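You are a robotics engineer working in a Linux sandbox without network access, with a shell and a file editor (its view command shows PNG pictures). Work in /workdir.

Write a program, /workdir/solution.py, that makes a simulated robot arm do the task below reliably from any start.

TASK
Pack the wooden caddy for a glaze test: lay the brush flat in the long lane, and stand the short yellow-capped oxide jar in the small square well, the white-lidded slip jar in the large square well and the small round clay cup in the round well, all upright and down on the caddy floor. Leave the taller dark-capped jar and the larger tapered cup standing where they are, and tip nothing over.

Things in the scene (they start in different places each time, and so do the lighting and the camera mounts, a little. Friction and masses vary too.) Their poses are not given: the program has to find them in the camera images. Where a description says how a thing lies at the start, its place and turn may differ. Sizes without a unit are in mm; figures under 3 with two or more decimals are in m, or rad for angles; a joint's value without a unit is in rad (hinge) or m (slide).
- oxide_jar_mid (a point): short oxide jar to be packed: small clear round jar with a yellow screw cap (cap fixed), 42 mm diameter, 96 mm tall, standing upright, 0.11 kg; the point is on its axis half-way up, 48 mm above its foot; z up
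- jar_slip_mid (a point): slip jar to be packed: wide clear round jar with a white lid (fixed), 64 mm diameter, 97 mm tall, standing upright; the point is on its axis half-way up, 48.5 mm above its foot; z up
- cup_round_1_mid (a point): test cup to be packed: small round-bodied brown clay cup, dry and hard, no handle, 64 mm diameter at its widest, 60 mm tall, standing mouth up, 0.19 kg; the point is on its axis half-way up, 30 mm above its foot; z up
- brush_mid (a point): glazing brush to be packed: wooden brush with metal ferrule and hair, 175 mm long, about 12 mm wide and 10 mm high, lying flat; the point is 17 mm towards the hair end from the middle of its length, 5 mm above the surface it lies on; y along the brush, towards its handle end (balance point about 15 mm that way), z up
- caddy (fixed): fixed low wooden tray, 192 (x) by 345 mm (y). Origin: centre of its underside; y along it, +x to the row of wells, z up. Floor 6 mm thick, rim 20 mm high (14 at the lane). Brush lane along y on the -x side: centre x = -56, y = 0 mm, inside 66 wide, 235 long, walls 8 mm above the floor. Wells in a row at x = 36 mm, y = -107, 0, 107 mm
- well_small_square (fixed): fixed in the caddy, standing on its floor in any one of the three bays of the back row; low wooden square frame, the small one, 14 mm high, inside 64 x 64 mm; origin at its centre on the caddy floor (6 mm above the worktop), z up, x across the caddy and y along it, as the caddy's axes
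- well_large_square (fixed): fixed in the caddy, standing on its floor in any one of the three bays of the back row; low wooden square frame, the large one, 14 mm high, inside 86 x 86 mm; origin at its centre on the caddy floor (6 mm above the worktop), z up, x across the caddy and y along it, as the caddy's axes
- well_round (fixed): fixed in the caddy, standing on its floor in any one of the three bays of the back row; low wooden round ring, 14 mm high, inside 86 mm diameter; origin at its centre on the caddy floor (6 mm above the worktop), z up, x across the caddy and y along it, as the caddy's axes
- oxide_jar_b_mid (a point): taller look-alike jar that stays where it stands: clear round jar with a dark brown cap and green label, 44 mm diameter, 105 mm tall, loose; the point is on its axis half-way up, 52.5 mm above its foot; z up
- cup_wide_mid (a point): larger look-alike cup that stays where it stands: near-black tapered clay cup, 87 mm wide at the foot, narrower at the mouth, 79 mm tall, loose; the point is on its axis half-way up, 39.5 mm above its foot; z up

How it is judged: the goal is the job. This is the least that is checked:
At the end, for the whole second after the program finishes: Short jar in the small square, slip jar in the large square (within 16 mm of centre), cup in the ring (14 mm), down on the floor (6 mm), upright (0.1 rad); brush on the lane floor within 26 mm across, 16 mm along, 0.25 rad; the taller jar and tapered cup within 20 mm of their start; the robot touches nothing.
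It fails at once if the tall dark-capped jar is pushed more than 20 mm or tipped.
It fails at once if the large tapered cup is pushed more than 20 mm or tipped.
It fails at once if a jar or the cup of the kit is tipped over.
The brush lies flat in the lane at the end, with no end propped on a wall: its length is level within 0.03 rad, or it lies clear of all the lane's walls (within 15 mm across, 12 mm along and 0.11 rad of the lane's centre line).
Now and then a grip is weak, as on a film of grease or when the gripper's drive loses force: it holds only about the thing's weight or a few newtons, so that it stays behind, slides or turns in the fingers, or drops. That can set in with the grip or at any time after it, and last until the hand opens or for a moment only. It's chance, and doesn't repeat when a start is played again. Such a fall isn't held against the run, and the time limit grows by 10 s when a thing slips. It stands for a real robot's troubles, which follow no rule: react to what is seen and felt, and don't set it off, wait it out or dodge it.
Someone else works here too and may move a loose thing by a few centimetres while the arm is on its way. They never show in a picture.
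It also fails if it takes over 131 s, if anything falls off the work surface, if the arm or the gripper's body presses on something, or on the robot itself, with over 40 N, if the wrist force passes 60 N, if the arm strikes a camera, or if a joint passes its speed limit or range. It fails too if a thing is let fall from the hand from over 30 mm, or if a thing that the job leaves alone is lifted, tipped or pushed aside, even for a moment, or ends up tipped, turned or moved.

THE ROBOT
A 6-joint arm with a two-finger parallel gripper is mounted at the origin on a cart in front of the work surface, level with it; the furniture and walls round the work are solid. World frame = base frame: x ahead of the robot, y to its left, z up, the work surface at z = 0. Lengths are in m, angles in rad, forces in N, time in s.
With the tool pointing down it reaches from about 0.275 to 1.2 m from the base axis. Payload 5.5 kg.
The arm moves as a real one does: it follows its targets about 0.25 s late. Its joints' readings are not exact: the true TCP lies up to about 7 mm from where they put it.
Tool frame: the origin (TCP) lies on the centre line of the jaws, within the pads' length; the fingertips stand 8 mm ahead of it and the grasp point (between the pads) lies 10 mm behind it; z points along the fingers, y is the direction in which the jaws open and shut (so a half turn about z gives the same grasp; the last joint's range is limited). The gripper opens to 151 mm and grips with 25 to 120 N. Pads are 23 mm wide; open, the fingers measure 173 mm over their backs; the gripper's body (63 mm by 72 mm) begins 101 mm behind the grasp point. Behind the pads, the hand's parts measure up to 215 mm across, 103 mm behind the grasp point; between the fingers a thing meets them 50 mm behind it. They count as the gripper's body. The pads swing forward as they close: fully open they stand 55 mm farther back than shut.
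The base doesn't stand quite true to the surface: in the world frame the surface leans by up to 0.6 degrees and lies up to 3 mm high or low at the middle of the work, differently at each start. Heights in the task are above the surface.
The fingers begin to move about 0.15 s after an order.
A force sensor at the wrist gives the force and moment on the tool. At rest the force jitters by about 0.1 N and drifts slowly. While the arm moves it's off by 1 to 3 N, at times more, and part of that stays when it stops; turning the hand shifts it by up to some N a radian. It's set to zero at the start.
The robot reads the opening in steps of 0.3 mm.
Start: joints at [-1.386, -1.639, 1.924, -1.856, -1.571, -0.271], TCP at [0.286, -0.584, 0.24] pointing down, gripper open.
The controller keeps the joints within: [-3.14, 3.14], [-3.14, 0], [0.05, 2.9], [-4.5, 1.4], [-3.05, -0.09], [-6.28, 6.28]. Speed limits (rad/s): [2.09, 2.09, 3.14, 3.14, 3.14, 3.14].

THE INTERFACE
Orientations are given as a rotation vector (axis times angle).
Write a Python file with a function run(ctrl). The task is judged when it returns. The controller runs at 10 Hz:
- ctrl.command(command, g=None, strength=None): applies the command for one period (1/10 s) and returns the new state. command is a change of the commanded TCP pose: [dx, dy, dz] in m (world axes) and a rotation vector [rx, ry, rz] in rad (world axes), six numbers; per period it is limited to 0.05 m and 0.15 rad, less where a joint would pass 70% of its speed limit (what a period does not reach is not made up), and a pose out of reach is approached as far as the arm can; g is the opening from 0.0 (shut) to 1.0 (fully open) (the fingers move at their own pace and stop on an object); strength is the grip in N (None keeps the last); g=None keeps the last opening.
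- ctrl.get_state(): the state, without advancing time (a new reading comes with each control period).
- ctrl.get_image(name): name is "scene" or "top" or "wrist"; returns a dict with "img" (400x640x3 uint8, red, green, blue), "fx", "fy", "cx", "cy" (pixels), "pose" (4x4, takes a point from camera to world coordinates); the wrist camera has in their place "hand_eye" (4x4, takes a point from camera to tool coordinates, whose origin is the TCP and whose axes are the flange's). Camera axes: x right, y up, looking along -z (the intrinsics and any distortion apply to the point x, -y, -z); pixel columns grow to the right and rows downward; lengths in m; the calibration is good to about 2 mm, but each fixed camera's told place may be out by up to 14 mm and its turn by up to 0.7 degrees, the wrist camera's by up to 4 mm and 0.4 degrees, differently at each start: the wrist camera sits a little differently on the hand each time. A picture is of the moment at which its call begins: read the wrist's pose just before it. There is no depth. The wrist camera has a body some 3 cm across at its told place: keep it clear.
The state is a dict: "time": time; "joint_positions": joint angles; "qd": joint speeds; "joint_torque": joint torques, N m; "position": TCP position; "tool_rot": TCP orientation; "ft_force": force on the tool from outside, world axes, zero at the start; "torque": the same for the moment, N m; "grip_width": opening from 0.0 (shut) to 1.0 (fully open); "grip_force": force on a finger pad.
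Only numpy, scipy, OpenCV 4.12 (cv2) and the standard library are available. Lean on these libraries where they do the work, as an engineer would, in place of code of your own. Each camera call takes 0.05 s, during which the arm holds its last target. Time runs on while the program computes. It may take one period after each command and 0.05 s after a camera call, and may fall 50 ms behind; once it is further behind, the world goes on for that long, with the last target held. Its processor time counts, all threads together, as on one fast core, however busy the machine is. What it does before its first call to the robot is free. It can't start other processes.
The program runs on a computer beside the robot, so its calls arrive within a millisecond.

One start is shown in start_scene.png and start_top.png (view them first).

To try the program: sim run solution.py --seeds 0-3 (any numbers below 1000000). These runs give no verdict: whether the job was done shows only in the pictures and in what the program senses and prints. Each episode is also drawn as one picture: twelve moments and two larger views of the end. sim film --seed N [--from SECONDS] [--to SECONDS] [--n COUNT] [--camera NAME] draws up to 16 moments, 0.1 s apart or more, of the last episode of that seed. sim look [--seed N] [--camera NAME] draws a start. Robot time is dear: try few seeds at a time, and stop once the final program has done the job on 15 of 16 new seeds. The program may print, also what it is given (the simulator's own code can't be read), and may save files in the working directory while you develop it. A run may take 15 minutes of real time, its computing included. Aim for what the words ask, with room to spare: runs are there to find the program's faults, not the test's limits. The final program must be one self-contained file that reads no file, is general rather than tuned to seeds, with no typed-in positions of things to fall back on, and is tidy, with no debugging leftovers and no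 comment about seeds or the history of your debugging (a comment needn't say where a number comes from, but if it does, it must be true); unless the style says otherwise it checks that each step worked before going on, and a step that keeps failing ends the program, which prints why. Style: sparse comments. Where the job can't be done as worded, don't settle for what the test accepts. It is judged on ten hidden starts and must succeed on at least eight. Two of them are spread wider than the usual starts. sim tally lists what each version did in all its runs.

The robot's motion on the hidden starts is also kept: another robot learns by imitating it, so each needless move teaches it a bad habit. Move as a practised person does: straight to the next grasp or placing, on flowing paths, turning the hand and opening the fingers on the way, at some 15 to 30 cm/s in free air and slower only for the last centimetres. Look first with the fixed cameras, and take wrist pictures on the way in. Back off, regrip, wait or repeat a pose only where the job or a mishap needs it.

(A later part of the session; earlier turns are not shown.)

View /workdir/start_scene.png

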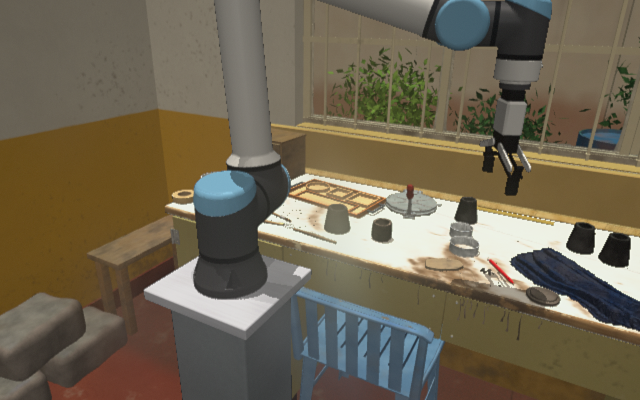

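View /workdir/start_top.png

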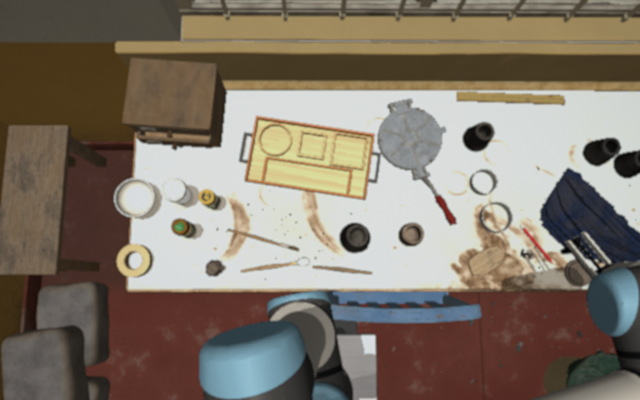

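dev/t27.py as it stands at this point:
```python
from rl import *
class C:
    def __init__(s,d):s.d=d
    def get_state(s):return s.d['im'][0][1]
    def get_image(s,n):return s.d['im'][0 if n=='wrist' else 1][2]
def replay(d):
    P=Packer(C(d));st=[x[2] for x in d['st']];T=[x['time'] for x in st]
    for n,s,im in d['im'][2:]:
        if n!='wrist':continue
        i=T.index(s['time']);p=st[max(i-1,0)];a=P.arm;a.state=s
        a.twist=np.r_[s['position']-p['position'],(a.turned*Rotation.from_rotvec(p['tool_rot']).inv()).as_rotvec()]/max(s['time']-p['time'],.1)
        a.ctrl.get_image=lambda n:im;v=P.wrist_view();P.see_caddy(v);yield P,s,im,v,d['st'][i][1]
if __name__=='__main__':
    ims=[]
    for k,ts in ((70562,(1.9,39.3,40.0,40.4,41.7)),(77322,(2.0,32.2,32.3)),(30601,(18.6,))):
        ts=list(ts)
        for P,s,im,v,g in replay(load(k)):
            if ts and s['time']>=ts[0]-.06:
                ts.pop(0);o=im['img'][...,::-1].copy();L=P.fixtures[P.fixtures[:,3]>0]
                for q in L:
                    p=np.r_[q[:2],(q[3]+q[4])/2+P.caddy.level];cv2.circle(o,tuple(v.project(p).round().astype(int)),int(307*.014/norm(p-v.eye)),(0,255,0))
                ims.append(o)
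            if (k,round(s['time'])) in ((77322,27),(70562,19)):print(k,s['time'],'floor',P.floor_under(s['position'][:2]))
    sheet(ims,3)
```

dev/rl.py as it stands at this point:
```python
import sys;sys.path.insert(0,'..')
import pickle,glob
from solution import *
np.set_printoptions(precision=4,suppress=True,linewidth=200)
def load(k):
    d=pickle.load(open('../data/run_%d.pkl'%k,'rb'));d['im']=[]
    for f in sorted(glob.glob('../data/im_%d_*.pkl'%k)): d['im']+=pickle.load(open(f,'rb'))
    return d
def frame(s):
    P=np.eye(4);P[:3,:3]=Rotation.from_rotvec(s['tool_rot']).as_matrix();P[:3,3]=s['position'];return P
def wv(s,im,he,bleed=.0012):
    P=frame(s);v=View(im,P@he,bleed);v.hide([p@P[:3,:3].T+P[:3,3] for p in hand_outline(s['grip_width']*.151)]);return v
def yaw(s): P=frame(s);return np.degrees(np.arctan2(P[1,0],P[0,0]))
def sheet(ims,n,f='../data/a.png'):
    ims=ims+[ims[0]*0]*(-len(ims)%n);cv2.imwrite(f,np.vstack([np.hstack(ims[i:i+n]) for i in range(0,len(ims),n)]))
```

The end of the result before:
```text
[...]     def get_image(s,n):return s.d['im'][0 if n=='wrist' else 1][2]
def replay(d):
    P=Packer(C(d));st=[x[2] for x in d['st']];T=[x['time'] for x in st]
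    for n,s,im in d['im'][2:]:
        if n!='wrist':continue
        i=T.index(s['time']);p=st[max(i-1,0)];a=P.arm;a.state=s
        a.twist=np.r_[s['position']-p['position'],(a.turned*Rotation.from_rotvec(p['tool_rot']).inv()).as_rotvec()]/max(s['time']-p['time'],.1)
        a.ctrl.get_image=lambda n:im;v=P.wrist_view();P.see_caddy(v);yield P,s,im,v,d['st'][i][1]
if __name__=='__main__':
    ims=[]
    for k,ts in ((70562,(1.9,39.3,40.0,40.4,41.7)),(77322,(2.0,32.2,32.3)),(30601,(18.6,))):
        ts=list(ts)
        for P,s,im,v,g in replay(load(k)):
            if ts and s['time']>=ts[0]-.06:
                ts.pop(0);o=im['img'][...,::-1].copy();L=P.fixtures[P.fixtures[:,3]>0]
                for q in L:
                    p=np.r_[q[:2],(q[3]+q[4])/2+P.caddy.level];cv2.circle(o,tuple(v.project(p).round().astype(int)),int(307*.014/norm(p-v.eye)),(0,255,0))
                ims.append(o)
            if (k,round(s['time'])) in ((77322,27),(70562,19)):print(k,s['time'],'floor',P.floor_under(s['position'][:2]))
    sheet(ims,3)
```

```bash
cd /workdir/dev && cat > t28.py <<'E'
from t27 import *
def lidfeat(view,centre,level,reach):
    name='slip jar';height=ROUNDS[name].height
    fit, visible, to_xy = rim_match(view, name, centre, level + height, reach)
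    cells = peaks(fit, 8)
    score, spots = fit[tuple(cells.T)], to_xy(cells)
    band = bands(view, spots, level, height)
    contrast = np.percentile(np.ptp(band(0.016, 0.029, LIGHT), axis=0), 40, axis=1)
    relief = np.median(np.abs(np.diff(band(0.025, 0.035, LIGHT), 2, axis=0)).max(0), 1)
    stain = np.median(band(0.02, 0.03, WARM).max(0) - band(0.004, 0.016, WARM).mean(0), 1)
    return spots,np.c_[score,contrast,relief,stain,np.median(band(0.004, 0.028, LIGHT), (0, 2)),np.median(np.abs(band(0.004, 0.028, WARM)), (0, 2)),visible[tuple(cells.T)]]
if __name__=='__main__':
  ims=[]
  for k in (77322,24197,70562,878,61361,48496):
    d=load(k);ts=[e[0] for e in d['ev'] if e[1]=='slide' and e[3]=='slip jar']
    t0=[t for t,u in zip(ts,ts[1:]+[1e9]) if u-t>2][0];n=0
    for P,s,im,v,g in replay(d):
        if t0+.5<s['time']<t0+7 and n<7:
            c=P.caddy.place_for('slip jar');sp,f=lidfeat(v,c,P.floor_under(c),.025);n+=1
            j=norm(sp-c).argmin()
            print(k,round(s['time'],2),j,((sp[j]-c)*1000).round(1),f[j].round(3))
            if n in(1,3,5): ims.append(im['img'][...,::-1].copy())
  sheet(ims[:9],3)
E
python t28.py
```

View /workdir/data/a.png

```text
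77322 30.06 0 [1. 0.] [0.471 0.107 0.557 0.054 0.055 0.028 0.928]
77322 30.31 0 [1. 0.] [0.52  0.111 0.721 0.053 0.06  0.03  0.972]
77322 30.56 0 [1. 0.] [0.549 0.111 0.623 0.058 0.058 0.026 1.   ]
77322 30.81 0 [1. 0.] [0.557 0.11  0.676 0.052 0.056 0.019 1.   ]
77322 31.06 0 [ 1. -0.] [0.562 0.116 0.599 0.043 0.053 0.016 1.   ]
77322 31.31 0 [1. 1.] [0.562 0.104 0.559 0.056 0.055 0.021 1.   ]
77322 31.56 0 [1. 1.] [0.558 0.106 0.567 0.055 0.054 0.018 1.   ]
24197 35.95 0 [1. 1.] [ 0.457  0.07   0.404  0.059 -0.013  0.014  0.934]
24197 36.2 0 [1. 1.] [ 0.461  0.076  0.548  0.078 -0.003  0.006  0.975]
24197 36.45 0 [1. 1.] [0.448 0.051 0.441 0.097 0.002 0.005 1.   ]
24197 36.7 0 [1. 1.] [0.446 0.038 0.335 0.07  0.001 0.005 1.   ]
24197 36.95 0 [1. 1.] [0.431 0.027 0.311 0.062 0.002 0.005 1.   ]
24197 37.2 0 [1. 1.] [ 0.44   0.028  0.334  0.059 -0.     0.005  1.   ]
24197 37.45 0 [1. 1.] [0.442 0.027 0.358 0.065 0.002 0.003 1.   ]
70562 32.15 0 [-2. -2.] [ 0.406  0.228  0.448  0.014 -0.047  0.013  0.95 ]
70562 32.4 0 [-2. -2.] [ 0.445  0.177  0.442  0.019 -0.058  0.013  0.999]
70562 32.65 0 [-2. -3.] [ 0.512  0.075  0.464  0.012 -0.244  0.015  1.   ]
70562 32.9 0 [-2. -3.] [ 0.567  0.076  0.361  0.017 -0.029  0.011  1.   ]
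70562 33.15 0 [-2. -3.] [ 0.588  0.072  0.391  0.018 -0.029  0.011  1.   ]
878 34.34 0 [0. 0.] [0.524 0.099 0.634 0.015 0.034 0.003 0.918]
878 34.59 0 [0. 0.] [0.569 0.098 0.536 0.019 0.043 0.002 0.987]
878 34.84 0 [0. 0.] [0.518 0.1   0.244 0.023 0.052 0.003 1.   ]
878 35.09 0 [-1.  0.] [0.537 0.099 0.276 0.024 0.055 0.004 1.   ]
878 35.34 0 [0. 0.] [0.547 0.105 0.183 0.026 0.051 0.004 1.   ]
61361 36.89 0 [0. 0.] [0.568 0.088 0.483 0.012 0.008 0.012 0.927]
61361 37.14 0 [0. 0.] [0.583 0.087 0.406 0.016 0.011 0.012 0.975]
61361 37.39 0 [ 0. -1.] [0.529 0.057 0.282 0.014 0.01  0.014 1.   ]
61361 37.64 0 [0. 0.] [0.548 0.094 0.297 0.023 0.009 0.014 1.   ]
48496 34.1 0 [0. 0.] [ 0.425  0.113  0.501  0.014 -0.057  0.005  0.937]
48496 34.35 0 [0. 0.] [ 0.44   0.099  0.5    0.015 -0.059  0.01   0.986]
48496 34.6 0 [0. 0.] [ 0.416  0.077  0.392  0.014 -0.076  0.01   1.   ]
48496 34.85 0 [0. 0.] [ 0.458  0.097  0.423  0.018 -0.045  0.01   1.   ]
```

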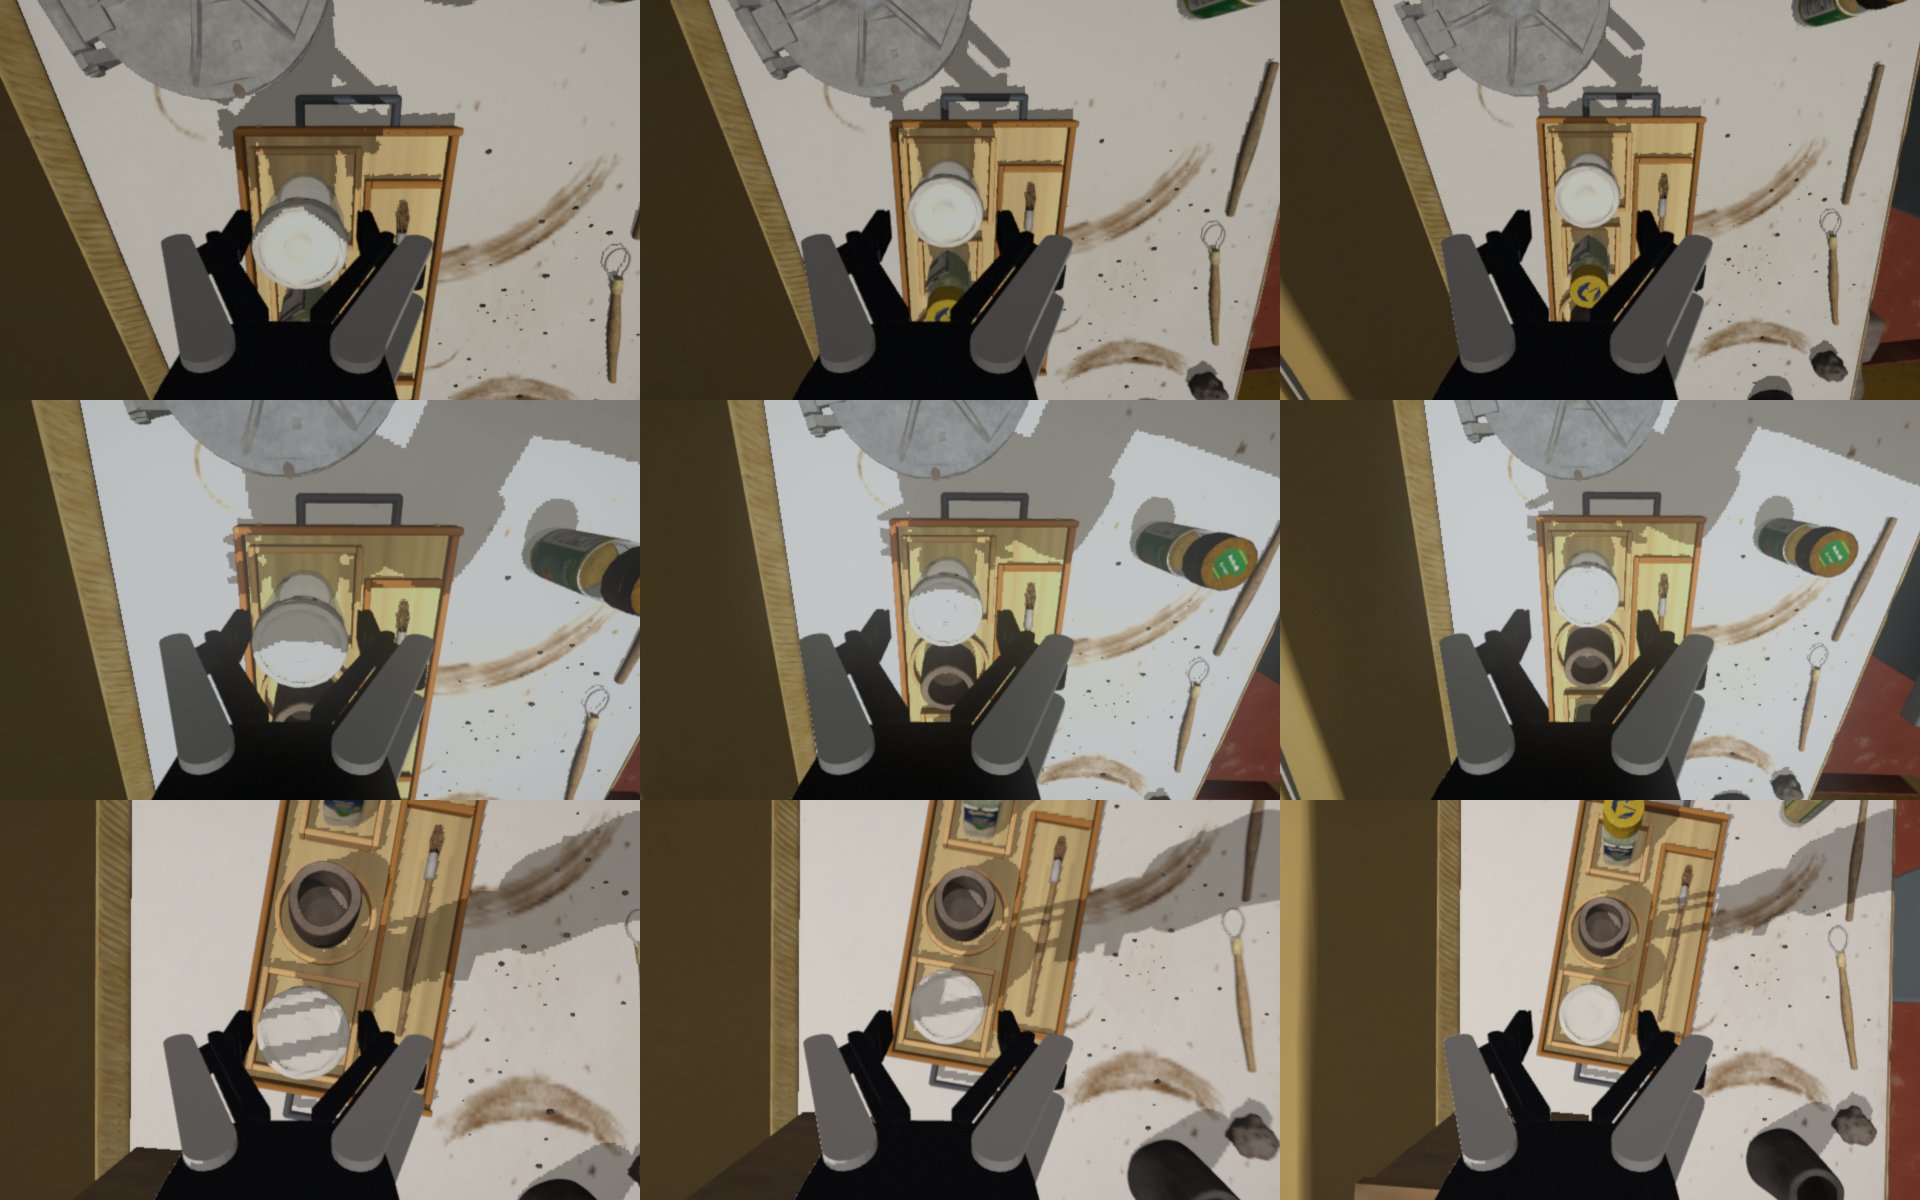

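```bash
cd /workdir/dev && cat t25.py t26.py; ls ../data/run_*; sim tally
```

```text
from rl import *
from multiprocessing import Pool
KS={45348:(.346,.3825),77322:None,30601:(.463,-.1567),70562:(.419,-.334),81080:(.3427,.3785),38586:(.4848,.2981)}
def work(k):
    d=load(k);out=[];lid=KS[k]
    if lid is None: lid=pickle.load(open('../data/lb2.pkl','rb'))['slip jar',2]
    gs={x[2]['time']:x[1] for x in d['st']};lv={e[0]:e[4] for e in d['ev'] if e[1]=='look'};l=0
    tend=max([t for t,g in gs.items() if g==0]) if k not in (77322,70562) else 99
    for n,s,im in d['im'][2:]:
        if n!='wrist' or gs[s['time']]==0 :continue
        v=wv(s,im,d['he']);c=s['position'][:2]*.3+v.eye[:2]*.7
        fit,vis,xy=rim_match(v,'slip jar',c,.099,.2);cl=peaks(fit,60)
        cl=[q for i,q in enumerate(cl) if (i==0 or norm(cl[:i]-q).min()>15) and fit[tuple(q)]>.2 and vis[tuple(q)]>.65]
        for q in cl:
            p=xy(q);ref=np.array(lid)
            if s['time']>tend: pos=None if p[0]>.55 and -.15<p[1]<.25 else False
            else: pos=norm(p-ref)<(.03 if KS[k] is None else .012)
            if pos is None: continue
            crop=v.patch(p,.099,(.06,.06),.001)[0]
            out.append((k,s['time'],pos,fit[tuple(q)],vis[tuple(q)],p,v.eye,crop))
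    return out
O=sum(Pool(4).map(work,list(KS)),[]);pickle.dump(O,open('../data/lids.pkl','wb'))
print(sum(o[2] for o in O),len(O))
def th(o):
    g=np.clip(o[7][...,0]*140+210,0,255).astype('u1');g=np.dstack([np.clip(g-o[7][...,1]*100,0,255).astype('u1'),g,g])*(o[7][...,3:]>.5).astype('u1')
    return cv2.putText(g[:120,:120].copy(),'%.2f'%o[3],(2,12),0,.45,(0,0,255) if not o[2] else (0,160,0))
P=sorted([o for o in O if o[2]],key=lambda o:o[3]);N=sorted([o for o in O if not o[2]],key=lambda o:-o[3])
sheet([th(o) for o in P[:64]]+[th(o) for o in N[:256:2]],16)
from rl import *
O=pickle.load(open('../data/lids.pkl','rb'));F=[]
for o in O:
    def band(r0,r1,ch):
        P=60+np.linspace(r0,r1,5)[:,None,None]*1000*circle(24);return cv2.remap(o[7],np.float32(P[...,::-1]),None,1)[...,ch]
    ok=(band(.02,.036,SEEN).min(0)>.98)&(band(.02,.036,GREEN).min(0)>-.4)
    if ok.sum()<8: ok[:]=True
    med=lambda x:np.median(x[...,ok])
    rim=band(.025,.035,LIGHT)
    F.append([o[3],med(band(.004,.028,LIGHT)),med(np.abs(band(.004,.028,WARM))),med(np.ptp(band(.016,.029,LIGHT),axis=0)),med(np.abs(np.diff(rim,2,axis=0)).max(0)),med(band(.02,.03,WARM).max(0)-band(.004,.016,WARM).mean(0))])
F=np.array(F);y=np.array([o[2] for o in O])
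print('fit light warm ptp d2 stain');print(np.percentile(F[y],[0,5,50,95,100],axis=0))
g=(F[:,0]>.28)&(F[:,1]>-.9)&(F[:,2]<.12)&(F[:,3]<.16)
print(g[y].mean(),g[~y].sum())
I=np.nonzero(g&~y)[0]
for i in I[:70]:print(O[i][0],O[i][5].round(2),F[i].round(3))
../data/run_24197.pkl
../data/run_30601.pkl
../data/run_38586.pkl
../data/run_45348.pkl
../data/run_48496.pkl
../data/run_61361.pkl
../data/run_70562.pkl
../data/run_77322.pkl
../data/run_81080.pkl
../data/run_878.pkl
version 1, dev/cap.py: 2 runs, on seeds 0-1; peak wrist force 0 N, highest fall 0 mm, largest shift of a thing to be left alone 0 mm
version 2, dev/fly.py: 4 runs, on seeds 0,18,20,23; peak wrist force 1 N, highest fall 0 mm, largest shift of a thing to be left alone 0 mm
version 3, dev/touch.py: 4 runs, on seeds 8,20,45,71; peak wrist force 62 N, highest fall 0 mm, largest shift of a thing to be left alone 0 mm
version 4, dev/logged.py: 2 runs, on seeds 0,3; peak wrist force 20 N, highest fall 0 mm, largest shift of a thing to be left alone 0 mm
version 5, dev/logged.py: 6 runs, on seeds 1-2,5,11,20,72; peak wrist force 53 N, highest fall 0 mm, largest shift of a thing to be left alone 0 mm
version 6, dev/logged.py: 6 runs, on seeds 2,11,18,38,65,90; peak wrist force 25 N, highest fall 0 mm, largest shift of a thing to be left alone 0 mm
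The program as it stands hasn't run.
```

```bash
cd /workdir/dev && cat > t25.py <<'E'
from t27 import *
from multiprocessing import Pool
import sys
KS=[int(f.split('_')[1][:-4]) for f in glob.glob('../data/run_*.pkl')]
def work(k):
    d=load(k);out=[]
    sl=[e for e in d['ev'] if e[1]=='slide' and e[3]=='slip jar']
    if not sl or len(sl[0])<5: 
        old={45348:(.346,.3825),30601:(.463,-.1567),81080:(.3427,.3785),38586:(.4848,.2981)}
        lid=np.array(old[k]);t0=t1=max(x[2]['time'] for x in d['st'] if x[1]==0);t0-=6
    else:
        lid=sl[0][4][:2];t0=sl[0][0];ts=[e[0] for e in sl];t1=[t for t,u in zip(ts,ts[1:]+[1e9]) if u-t>2][0]
    for P,s,im,v,g in replay(d):
        t=s['time']
        if g==0 or t0<t<t1 or t>t1+8: continue
        c=s['position'][:2]*.3+v.eye[:2]*.7
        ref=lid if t<t1 else P.caddy.place_for('slip jar')
        z=P.floor_under(ref)+.097
        fit,vis,xy=rim_match(v,'slip jar',c,z,.2);cl=peaks(fit,60)
        cl=[q for i,q in enumerate(cl) if (i==0 or norm(cl[:i]-q).min()>15) and fit[tuple(q)]>.2 and vis[tuple(q)]>.65]
        for q in cl:
            p=xy(q);pos=norm(p-ref)<.012
            if pos and norm(p-v.eye[:2])>.2: continue
            out.append((k,t,pos,fit[tuple(q)],vis[tuple(q)],p,v.eye,v.patch(p,z,(.06,.06),.001)[0],t>t1))
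    return out
O=sum(Pool(4).map(work,KS),[]);pickle.dump(O,open('../data/lids.pkl','wb'))
print(sum(o[2] for o in O),len(O))
E
python t25.py
cat > t26.py <<'E'
from rl import *
O=pickle.load(open('../data/lids.pkl','rb'));F=[]
for o in O:
    def band(r0,r1,ch):
        P=60+np.linspace(r0,r1,5)[:,None,None]*1000*circle(24);return cv2.remap(o[7],np.float32(P[...,::-1]),None,1)[...,ch]
    med=np.median
    tint=lambda a,b:band(a,b,WARM)+.3*band(a,b,LIGHT)
    F.append([o[3],med(band(.004,.028,LIGHT)),med(np.abs(band(.004,.028,WARM))),np.percentile(np.ptp(band(.016,.029,LIGHT),axis=0),40),med(np.abs(np.diff(band(.025,.035,LIGHT),2,axis=0)).max(0)),med(band(.02,.03,WARM).max(0)-band(.004,.016,WARM).mean(0)),med(tint(.02,.03).max(0)-tint(.004,.016).mean(0)),med(band(.02,.028,WARM).max(0)-band(.004,.016,WARM).mean(0))])
F=np.array(F);y=np.array([o[2] for o in O]);pl=np.array([o[8] for o in O]);K=np.array([o[0] for o in O])
print('fit light warm ptp relief stain tint stain2');print(np.percentile(F[y&~pl],[0,5,50,95,100],axis=0));print(np.percentile(F[y&pl],[0,5,50,95,100],axis=0))
g0=(F[:,0]>.29)&(F[:,1]>-.95)&(F[:,2]<.14)&(F[:,3]<.13)&(F[:,4]>.065)
g=g0&(F[:,4]<.5)&(F[:,5]<.05)
for k in set(K):print(k,(y&~pl&(K==k)).sum(),(g&y&~pl&(K==k)).sum(),(g0&y&~pl&(K==k)).sum(),np.median(F[y&~pl&(K==k)],0))
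I=np.nonzero(g0&~y)[0]
for i in I[:90]:print(O[i][0],round(O[i][1],1),O[i][5].round(2),F[i].round(3),g[i])
def th(i):
    o=O[i];g=np.clip(o[7][...,0]*140+210,0,255).astype('u1');g=np.dstack([np.clip(g-o[7][...,1]*100,0,255).astype('u1'),g,g])*(o[7][...,3:]>.5).astype('u1')
    return cv2.putText(g[:120,:120].copy(),'%.2f'%o[3],(2,12),0,.45,(0,0,255) if not o[2] else (0,160,0))
sheet([th(i) for i in np.nonzero(y&~pl&~g)[0][:64]]+[th(i) for i in I[:64]],16)
E
python t26.py
```

View /workdir/data/a.png

```text
125 1296
fit light warm ptp relief stain tint stain2
[[ 0.3193 -0.513   0.0025  0.0209  0.0701  0.0025 -0.0423  0.0039]
 [ 0.3598 -0.424   0.0051  0.03    0.0908  0.0048 -0.0092  0.0048]
 [ 0.4129 -0.0155  0.0154  0.0559  0.1633  0.0097  0.0039  0.009 ]
 [ 0.5121  0.045   0.0492  0.1322  0.3894  0.0781  0.0641  0.077 ]
 [ 0.5447  0.0563  0.0935  0.2742  0.4624  0.1012  0.2461  0.0858]]
[[ 0.3247 -0.4431  0.0022  0.022   0.1521  0.0055  0.001   0.0022]
 [ 0.3498 -0.3567  0.0025  0.0241  0.1829  0.0103  0.0022  0.0061]
 [ 0.4798  0.0015  0.0131  0.0879  0.3822  0.0242  0.0164  0.0137]
 [ 0.5815  0.0571  0.0443  0.2483  0.5911  0.0772  0.0545  0.0585]
 [ 0.6094  0.0605  0.1521  0.2882  0.6771  0.0989  0.085   0.0839]]
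70562 10 10 10 [ 0.4156 -0.0146  0.0109  0.072   0.1416  0.0098  0.0032  0.0076]
45348 17 16 16 [ 0.4295 -0.3926  0.0334  0.0454  0.1384  0.009   0.0028  0.0085]
24197 6 3 4 [ 0.403  -0.2679  0.0348  0.0444  0.4059  0.0267  0.0281  0.0209]
30601 10 1 10 [ 0.403  -0.0084  0.0185  0.0382  0.1984  0.0713  0.0507  0.0713]
77322 3 2 3 [0.5312 0.0507 0.0305 0.1058 0.3309 0.0498 0.0272 0.042 ]
878 5 3 3 [ 0.4126 -0.0056  0.0053  0.0563  0.1356  0.0113  0.003   0.0103]
48496 10 9 10 [ 0.3889 -0.3066  0.0256  0.0577  0.1287  0.0073  0.0033  0.0073]
61361 5 5 5 [0.4936 0.0126 0.0058 0.0847 0.1752 0.0063 0.0045 0.0059]
81080 2 2 2 [0.4675 0.0214 0.0076 0.1079 0.2038 0.0119 0.0074 0.0082]
38586 2 2 2 [ 0.4467 -0.4209  0.0252  0.0386  0.1889  0.0052  0.0038  0.0064]
81080 18.4 [0.52 0.3 ] [ 0.292 -0.873  0.028  0.061  0.646 -0.002 -0.007  0.   ] False
81080 19.6 [0.5  0.32] [ 0.33  -0.906  0.029  0.054  0.525  0.005  0.02   0.005] False
81080 19.9 [0.5  0.32] [ 0.304 -0.882  0.029  0.054  0.592 -0.     0.016  0.   ] False
81080 20.0 [0.5  0.32] [ 0.302 -0.879  0.031  0.053  0.632 -0.002  0.011  0.   ] False
81080 20.2 [0.5  0.32] [ 0.291 -0.88   0.023  0.057  0.647  0.003  0.015  0.004] False
48496 1.5 [ 0.54 -0.49] [ 0.409 -0.416  0.006  0.1    0.247  0.     0.002  0.001] True
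45348 0.7 [ 0.32 -0.72] [ 0.577 -0.541  0.127  0.106  0.45   0.006  0.003  0.007] True
70562 24.3 [ 0.55 -0.37] [ 0.303 -0.029  0.004  0.125  0.119  0.079  0.038  0.086] False
70562 24.6 [ 0.55 -0.37] [ 0.292 -0.025  0.006  0.114  0.122  0.074  0.035  0.094] False
878 10.1 [0.52 0.44] [ 0.474  0.021  0.003  0.121  0.109  0.009 -0.001  0.008] True
```

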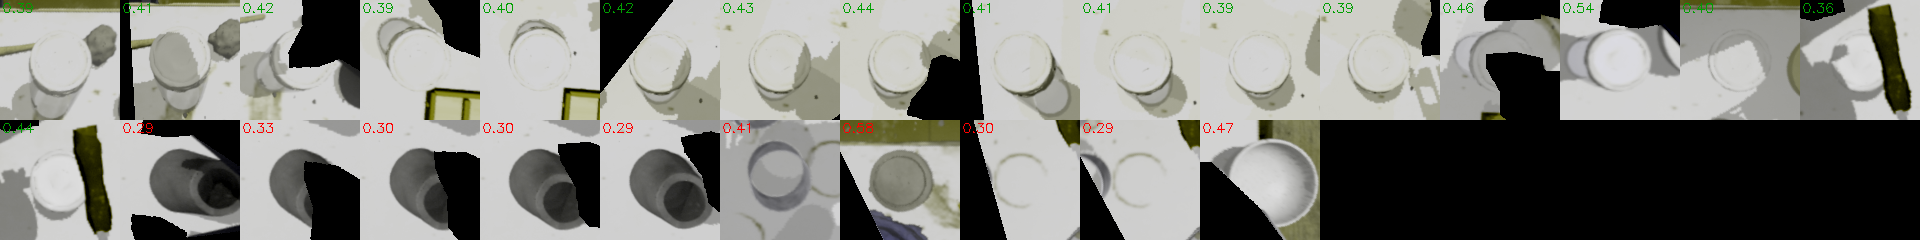

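```bash
cd /workdir/dev && cat > t29.py <<'E'
from t27 import *
for k in (24197,878,61361,48496,70562,77322):
    d=load(k);st=d['st'];i=next(i for i,x in enumerate(st) if x[1]==0)
    print(k)
    for c,g,s in st[i-3:i+14]: print('  %.2f z %.1f w %.1f gf %.1f F'%(s['time'],s['position'][2]*1000,s['grip_width']*151,s['grip_force']),s['ft_force'].round(1))
ims=[]
for k in (61361,48496,70562,24197):
    d=load(k);P=Packer(C(d));im=d['im'][1][2];v=View(im,im['pose']);o=cv2.resize(im['img'][...,::-1],None,fx=1.5,fy=1.5)
    for q in P.obstacles():
        p=np.r_[q[:2],q[4] if q[3]>0.01 else 0];cv2.circle(o,tuple((1.5*v.project(p)).round().astype(int)),int(1.5*im['fx']*q[2]/norm(p-v.eye)),(0,255,0))
    ims.append(o)
sheet(ims,2)
E
python t29.py
```

View /workdir/data/a.png

```text
24197
  5.05 z 17.6 w 29.1 gf 0.0 F [-0.4  0.2  0.3]
  5.15 z 17.1 w 29.1 gf 0.0 F [-0.5  0.1  0.4]
  5.25 z 16.8 w 29.1 gf 0.0 F [-0.6  0.1  0.3]
  5.35 z 16.6 w 29.1 gf 0.0 F [-0.4  0.1  0.5]
  5.45 z 16.5 w 22.6 gf 0.0 F [-0.1  0.1  0.1]
  5.55 z 16.4 w 7.0 gf 16.2 F [-2.4  0.3 10.5]
  5.65 z 16.6 w 5.6 gf 24.4 F [-1.5  0.4  6.2]
  5.75 z 16.7 w 5.6 gf 25.8 F [-4.7  1.2 16.7]
  5.85 z 17.0 w 7.8 gf 3.5 F [-0.5  0.5  4.1]
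  6.00 z 17.6 w 7.8 gf 0.4 F [0.1 0.9 0.1]
  6.10 z 19.6 w 2.2 gf 1.6 F [-0.2 -0.5  2.2]
  6.25 z 25.1 w 0.0 gf 0.0 F [-0.4 -0.2 -0.8]
  6.35 z 31.0 w -0.0 gf 0.0 F [0.7 0.4 0.3]
  6.45 z 36.3 w 6.4 gf 0.0 F [-0.   0.1  0.5]
  6.55 z 39.4 w 22.3 gf 0.0 F [-0.2 -0.7  0.3]
  6.65 z 40.9 w 24.9 gf 0.0 F [ 0.  -0.1  0.5]
  6.80 z 42.1 w 24.9 gf 0.0 F [ 0.  -0.1 -1.1]
878
  4.94 z 18.5 w 29.1 gf 0.0 F [ 0.  -0.2 -0. ]
  5.04 z 18.0 w 29.1 gf 0.0 F [-0.2 -0.4 -0.5]
  5.14 z 17.6 w 29.1 gf 0.0 F [-0.2 -0.5 -0.1]
  5.24 z 17.4 w 29.1 gf 0.0 F [ 0.1 -0.5 -0.2]
  5.34 z 17.2 w 22.6 gf 0.0 F [ 0.2 -0.7 -0.1]
  5.44 z 17.1 w 7.0 gf 23.0 F [-4.3 -0.2 15.4]
  5.54 z 17.3 w 6.4 gf 24.4 F [-1.3 -0.5  5.9]
  5.64 z 17.4 w 6.4 gf 24.0 F [-0.3 -0.6  3.3]
  5.79 z 18.2 w 6.4 gf 23.5 F [-0.3 -0.6 -1. ]
  5.89 z 20.2 w 6.4 gf 23.5 F [-0.8 -0.1 -1. ]
  6.04 z 25.8 w 6.4 gf 23.5 F [ 0.3  1.  -1. ]
  6.14 z 32.0 w 6.4 gf 23.5 F [-0.5 -0.2 -0.7]
  6.29 z 44.7 w 6.4 gf 23.5 F [-2.   0.3 -1.1]
  6.39 z 53.8 w 6.4 gf 23.5 F [-2.3 -0.2 -0.7]
  6.54 z 65.5 w 6.4 gf 23.5 F [-1.2 -0.4  0.5]
  6.64 z 69.6 w 6.4 gf 23.5 F [ 0.4 -0.9  0.9]
  6.79 z 69.3 w 6.4 gf 23.5 F [1.3 1.1 1. ]
61361
  5.09 z 13.5 w 29.1 gf 0.0 F [ 0.4 -0.1  0.2]
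  5.19 z 13.0 w 29.1 gf 0.0 F [ 0.4 -0.4  0. ]
  5.29 z 12.6 w 29.1 gf 0.0 F [ 0.3 -0.6  0.1]
  5.39 z 12.4 w 29.1 gf 0.0 F [ 0.1 -0.4  0.2]
  5.49 z 12.2 w 22.6 gf 0.0 F [ 0.2 -0.3 -0.1]
  5.59 z 12.2 w 7.3 gf 26.1 F [-6.1 -0.2 20.9]
  5.69 z 12.4 w 7.3 gf 24.9 F [-1.3 -0.   7.4]
  5.79 z 12.5 w 7.3 gf 24.8 F [-0.2  0.   4.7]
  5.94 z 13.2 w 7.3 gf 25.0 F [ 0.8 -0.6 -0.5]
  6.04 z 15.3 w 7.3 gf 25.0 F [-0.1 -0.2 -0.7]
  6.19 z 20.9 w 7.3 gf 25.0 F [-0.2 -0.1 -1. ]
  6.29 z 27.3 w 7.3 gf 25.0 F [-0.   0.4 -0.5]
  6.44 z 41.5 w 7.3 gf 25.0 F [ 0.4  0.6 -0.5]
  6.54 z 55.1 w 7.3 gf 25.0 F [ 0.3 -0.2 -0.6]
  6.69 z 81.0 w 7.3 gf 25.0 F [0.2 0.8 0.4]
  6.79 z 100.9 w 7.3 gf 25.0 F [1.2 1.2 0.2]
  6.94 z 132.4 w 7.3 gf 25.0 F [-0.   0.6 -0.6]
48496
  4.75 z 18.3 w 29.1 gf 0.0 F [-0.5  0.2 -0. ]
  4.85 z 17.8 w 29.1 gf 0.0 F [-0.6  0.  -0. ]
  4.95 z 17.5 w 29.1 gf 0.0 F [-0.3  0.  -0.1]
  5.05 z 17.2 w 29.1 gf 0.0 F [-0.2  0.1 -0.1]
  5.15 z 17.0 w 22.6 gf 0.0 F [-0.2  0.3 -0.1]
  5.25 z 17.0 w 7.0 gf 19.8 F [-2.5  1.3 12.8]
  5.35 z 17.2 w 6.1 gf 24.5 F [-1.5  1.   6. ]
  5.45 z 17.2 w 6.1 gf 24.0 F [-0.7  0.6  3.4]
  5.60 z 18.0 w 5.9 gf 23.5 F [ 0.1  0.2 -0.8]
  5.70 z 20.1 w 5.9 gf 23.5 F [-0.6 -0.1 -0.3]
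  5.85 z 25.6 w 5.9 gf 23.5 F [-0.8 -0.4 -1.3]
  5.95 z 31.9 w 5.9 gf 23.5 F [ 0.1  0.5 -1.1]
  6.10 z 44.6 w 5.9 gf 23.5 F [-2.2 -0.2 -1.8]
  6.20 z 53.8 w 5.9 gf 23.5 F [-1.7  0.4  0.3]
  6.35 z 65.5 w 5.9 gf 23.5 F [-0.4  0.9 -0.4]
  6.45 z 69.2 w 5.9 gf 23.5 F [ 0.1 -0.6  1. ]
  6.60 z 67.5 w 5.9 gf 23.5 F [ 0.7  0.9 -0.7]
70562
  4.60 z 12.9 w 29.1 gf 0.0 F [-0.1  0.1  0.4]
  4.70 z 12.5 w 29.1 gf 0.0 F [ 0.1 -0.2  0.2]
  4.80 z 12.1 w 29.1 gf 0.0 F [ 0.3 -0.   0.5]
  4.90 z 11.9 w 29.1 gf 0.0 F [0.2 0.  0.3]
  5.00 z 11.8 w 22.6 gf 0.0 F [ 0.2 -0.2  0.3]
  5.10 z 11.8 w 7.3 gf 25.5 F [-5.6  2.  20.5]
  5.20 z 12.0 w 7.0 gf 24.8 F [-0.9  0.5  6.9]
  5.30 z 12.1 w 7.0 gf 24.7 F [0.1 0.3 4. ]
  5.45 z 12.9 w 7.0 gf 24.8 F [ 0.  -0.1 -0.2]
  5.55 z 14.9 w 7.0 gf 24.8 F [ 0.1  0.3 -0.2]
  5.70 z 20.5 w 7.0 gf 24.8 F [-0.4 -1.2 -1. ]
  5.80 z 26.7 w 7.0 gf 24.8 F [-0.4 -1.3 -0.8]
  5.95 z 39.1 w 7.0 gf 24.8 F [-0.8 -0.7 -0.3]
  6.05 z 47.9 w 7.0 gf 24.8 F [-1.5 -1.4 -0.6]
  6.20 z 59.3 w 7.0 gf 24.8 F [-1.5 -0.   0.6]
  6.30 z 64.0 w 7.0 gf 24.8 F [-0.6 -0.9 -0.5]
  6.45 z 67.0 w 7.0 gf 24.8 F [-1.1 -0.6 -0.1]
77322
  4.76 z 15.7 w 29.1 gf 0.0 F [ 0.6 -0.   0.5]
  4.86 z 15.2 w 29.1 gf 0.0 F [ 0.8 -0.1  0.2]
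  4.96 z 14.9 w 29.1 gf 0.0 F [ 0.3 -0.2  0.2]
  5.06 z 14.6 w 29.1 gf 0.0 F [ 0.4 -0.   0.2]
  5.16 z 14.4 w 22.6 gf 0.0 F [ 0.3 -0.1  0.3]
  5.26 z 14.4 w 7.3 gf 25.5 F [-4.5  1.2 19.9]
  5.36 z 14.6 w 7.0 gf 25.0 F [-0.7  0.3  6.7]
  5.46 z 14.7 w 7.0 gf 24.9 F [0.2 0.2 4.1]
  5.61 z 15.4 w 7.0 gf 24.9 F [ 0.   0.1 -0.3]
  5.71 z 17.5 w 7.0 gf 24.9 F [ 0.8 -0.5 -0.2]
  5.86 z 23.1 w 7.0 gf 24.9 F [-0.4 -1.2 -0.6]
  5.96 z 29.3 w 7.0 gf 24.9 F [-1.2  0.4 -1.2]
  6.11 z 41.5 w 7.0 gf 24.9 F [-1.5  0.2 -0.5]
  6.21 z 49.8 w 7.0 gf 24.9 F [-1.6  0.3 -0.5]
  6.36 z 60.7 w 7.0 gf 24.9 F [-2.1  1.4 -0.2]
  6.46 z 65.4 w 7.0 gf 24.9 F [-0.2  0.7  0.7]
  6.61 z 69.2 w 7.0 gf 24.9 F [-0.7 -1.1 -1.1]
```

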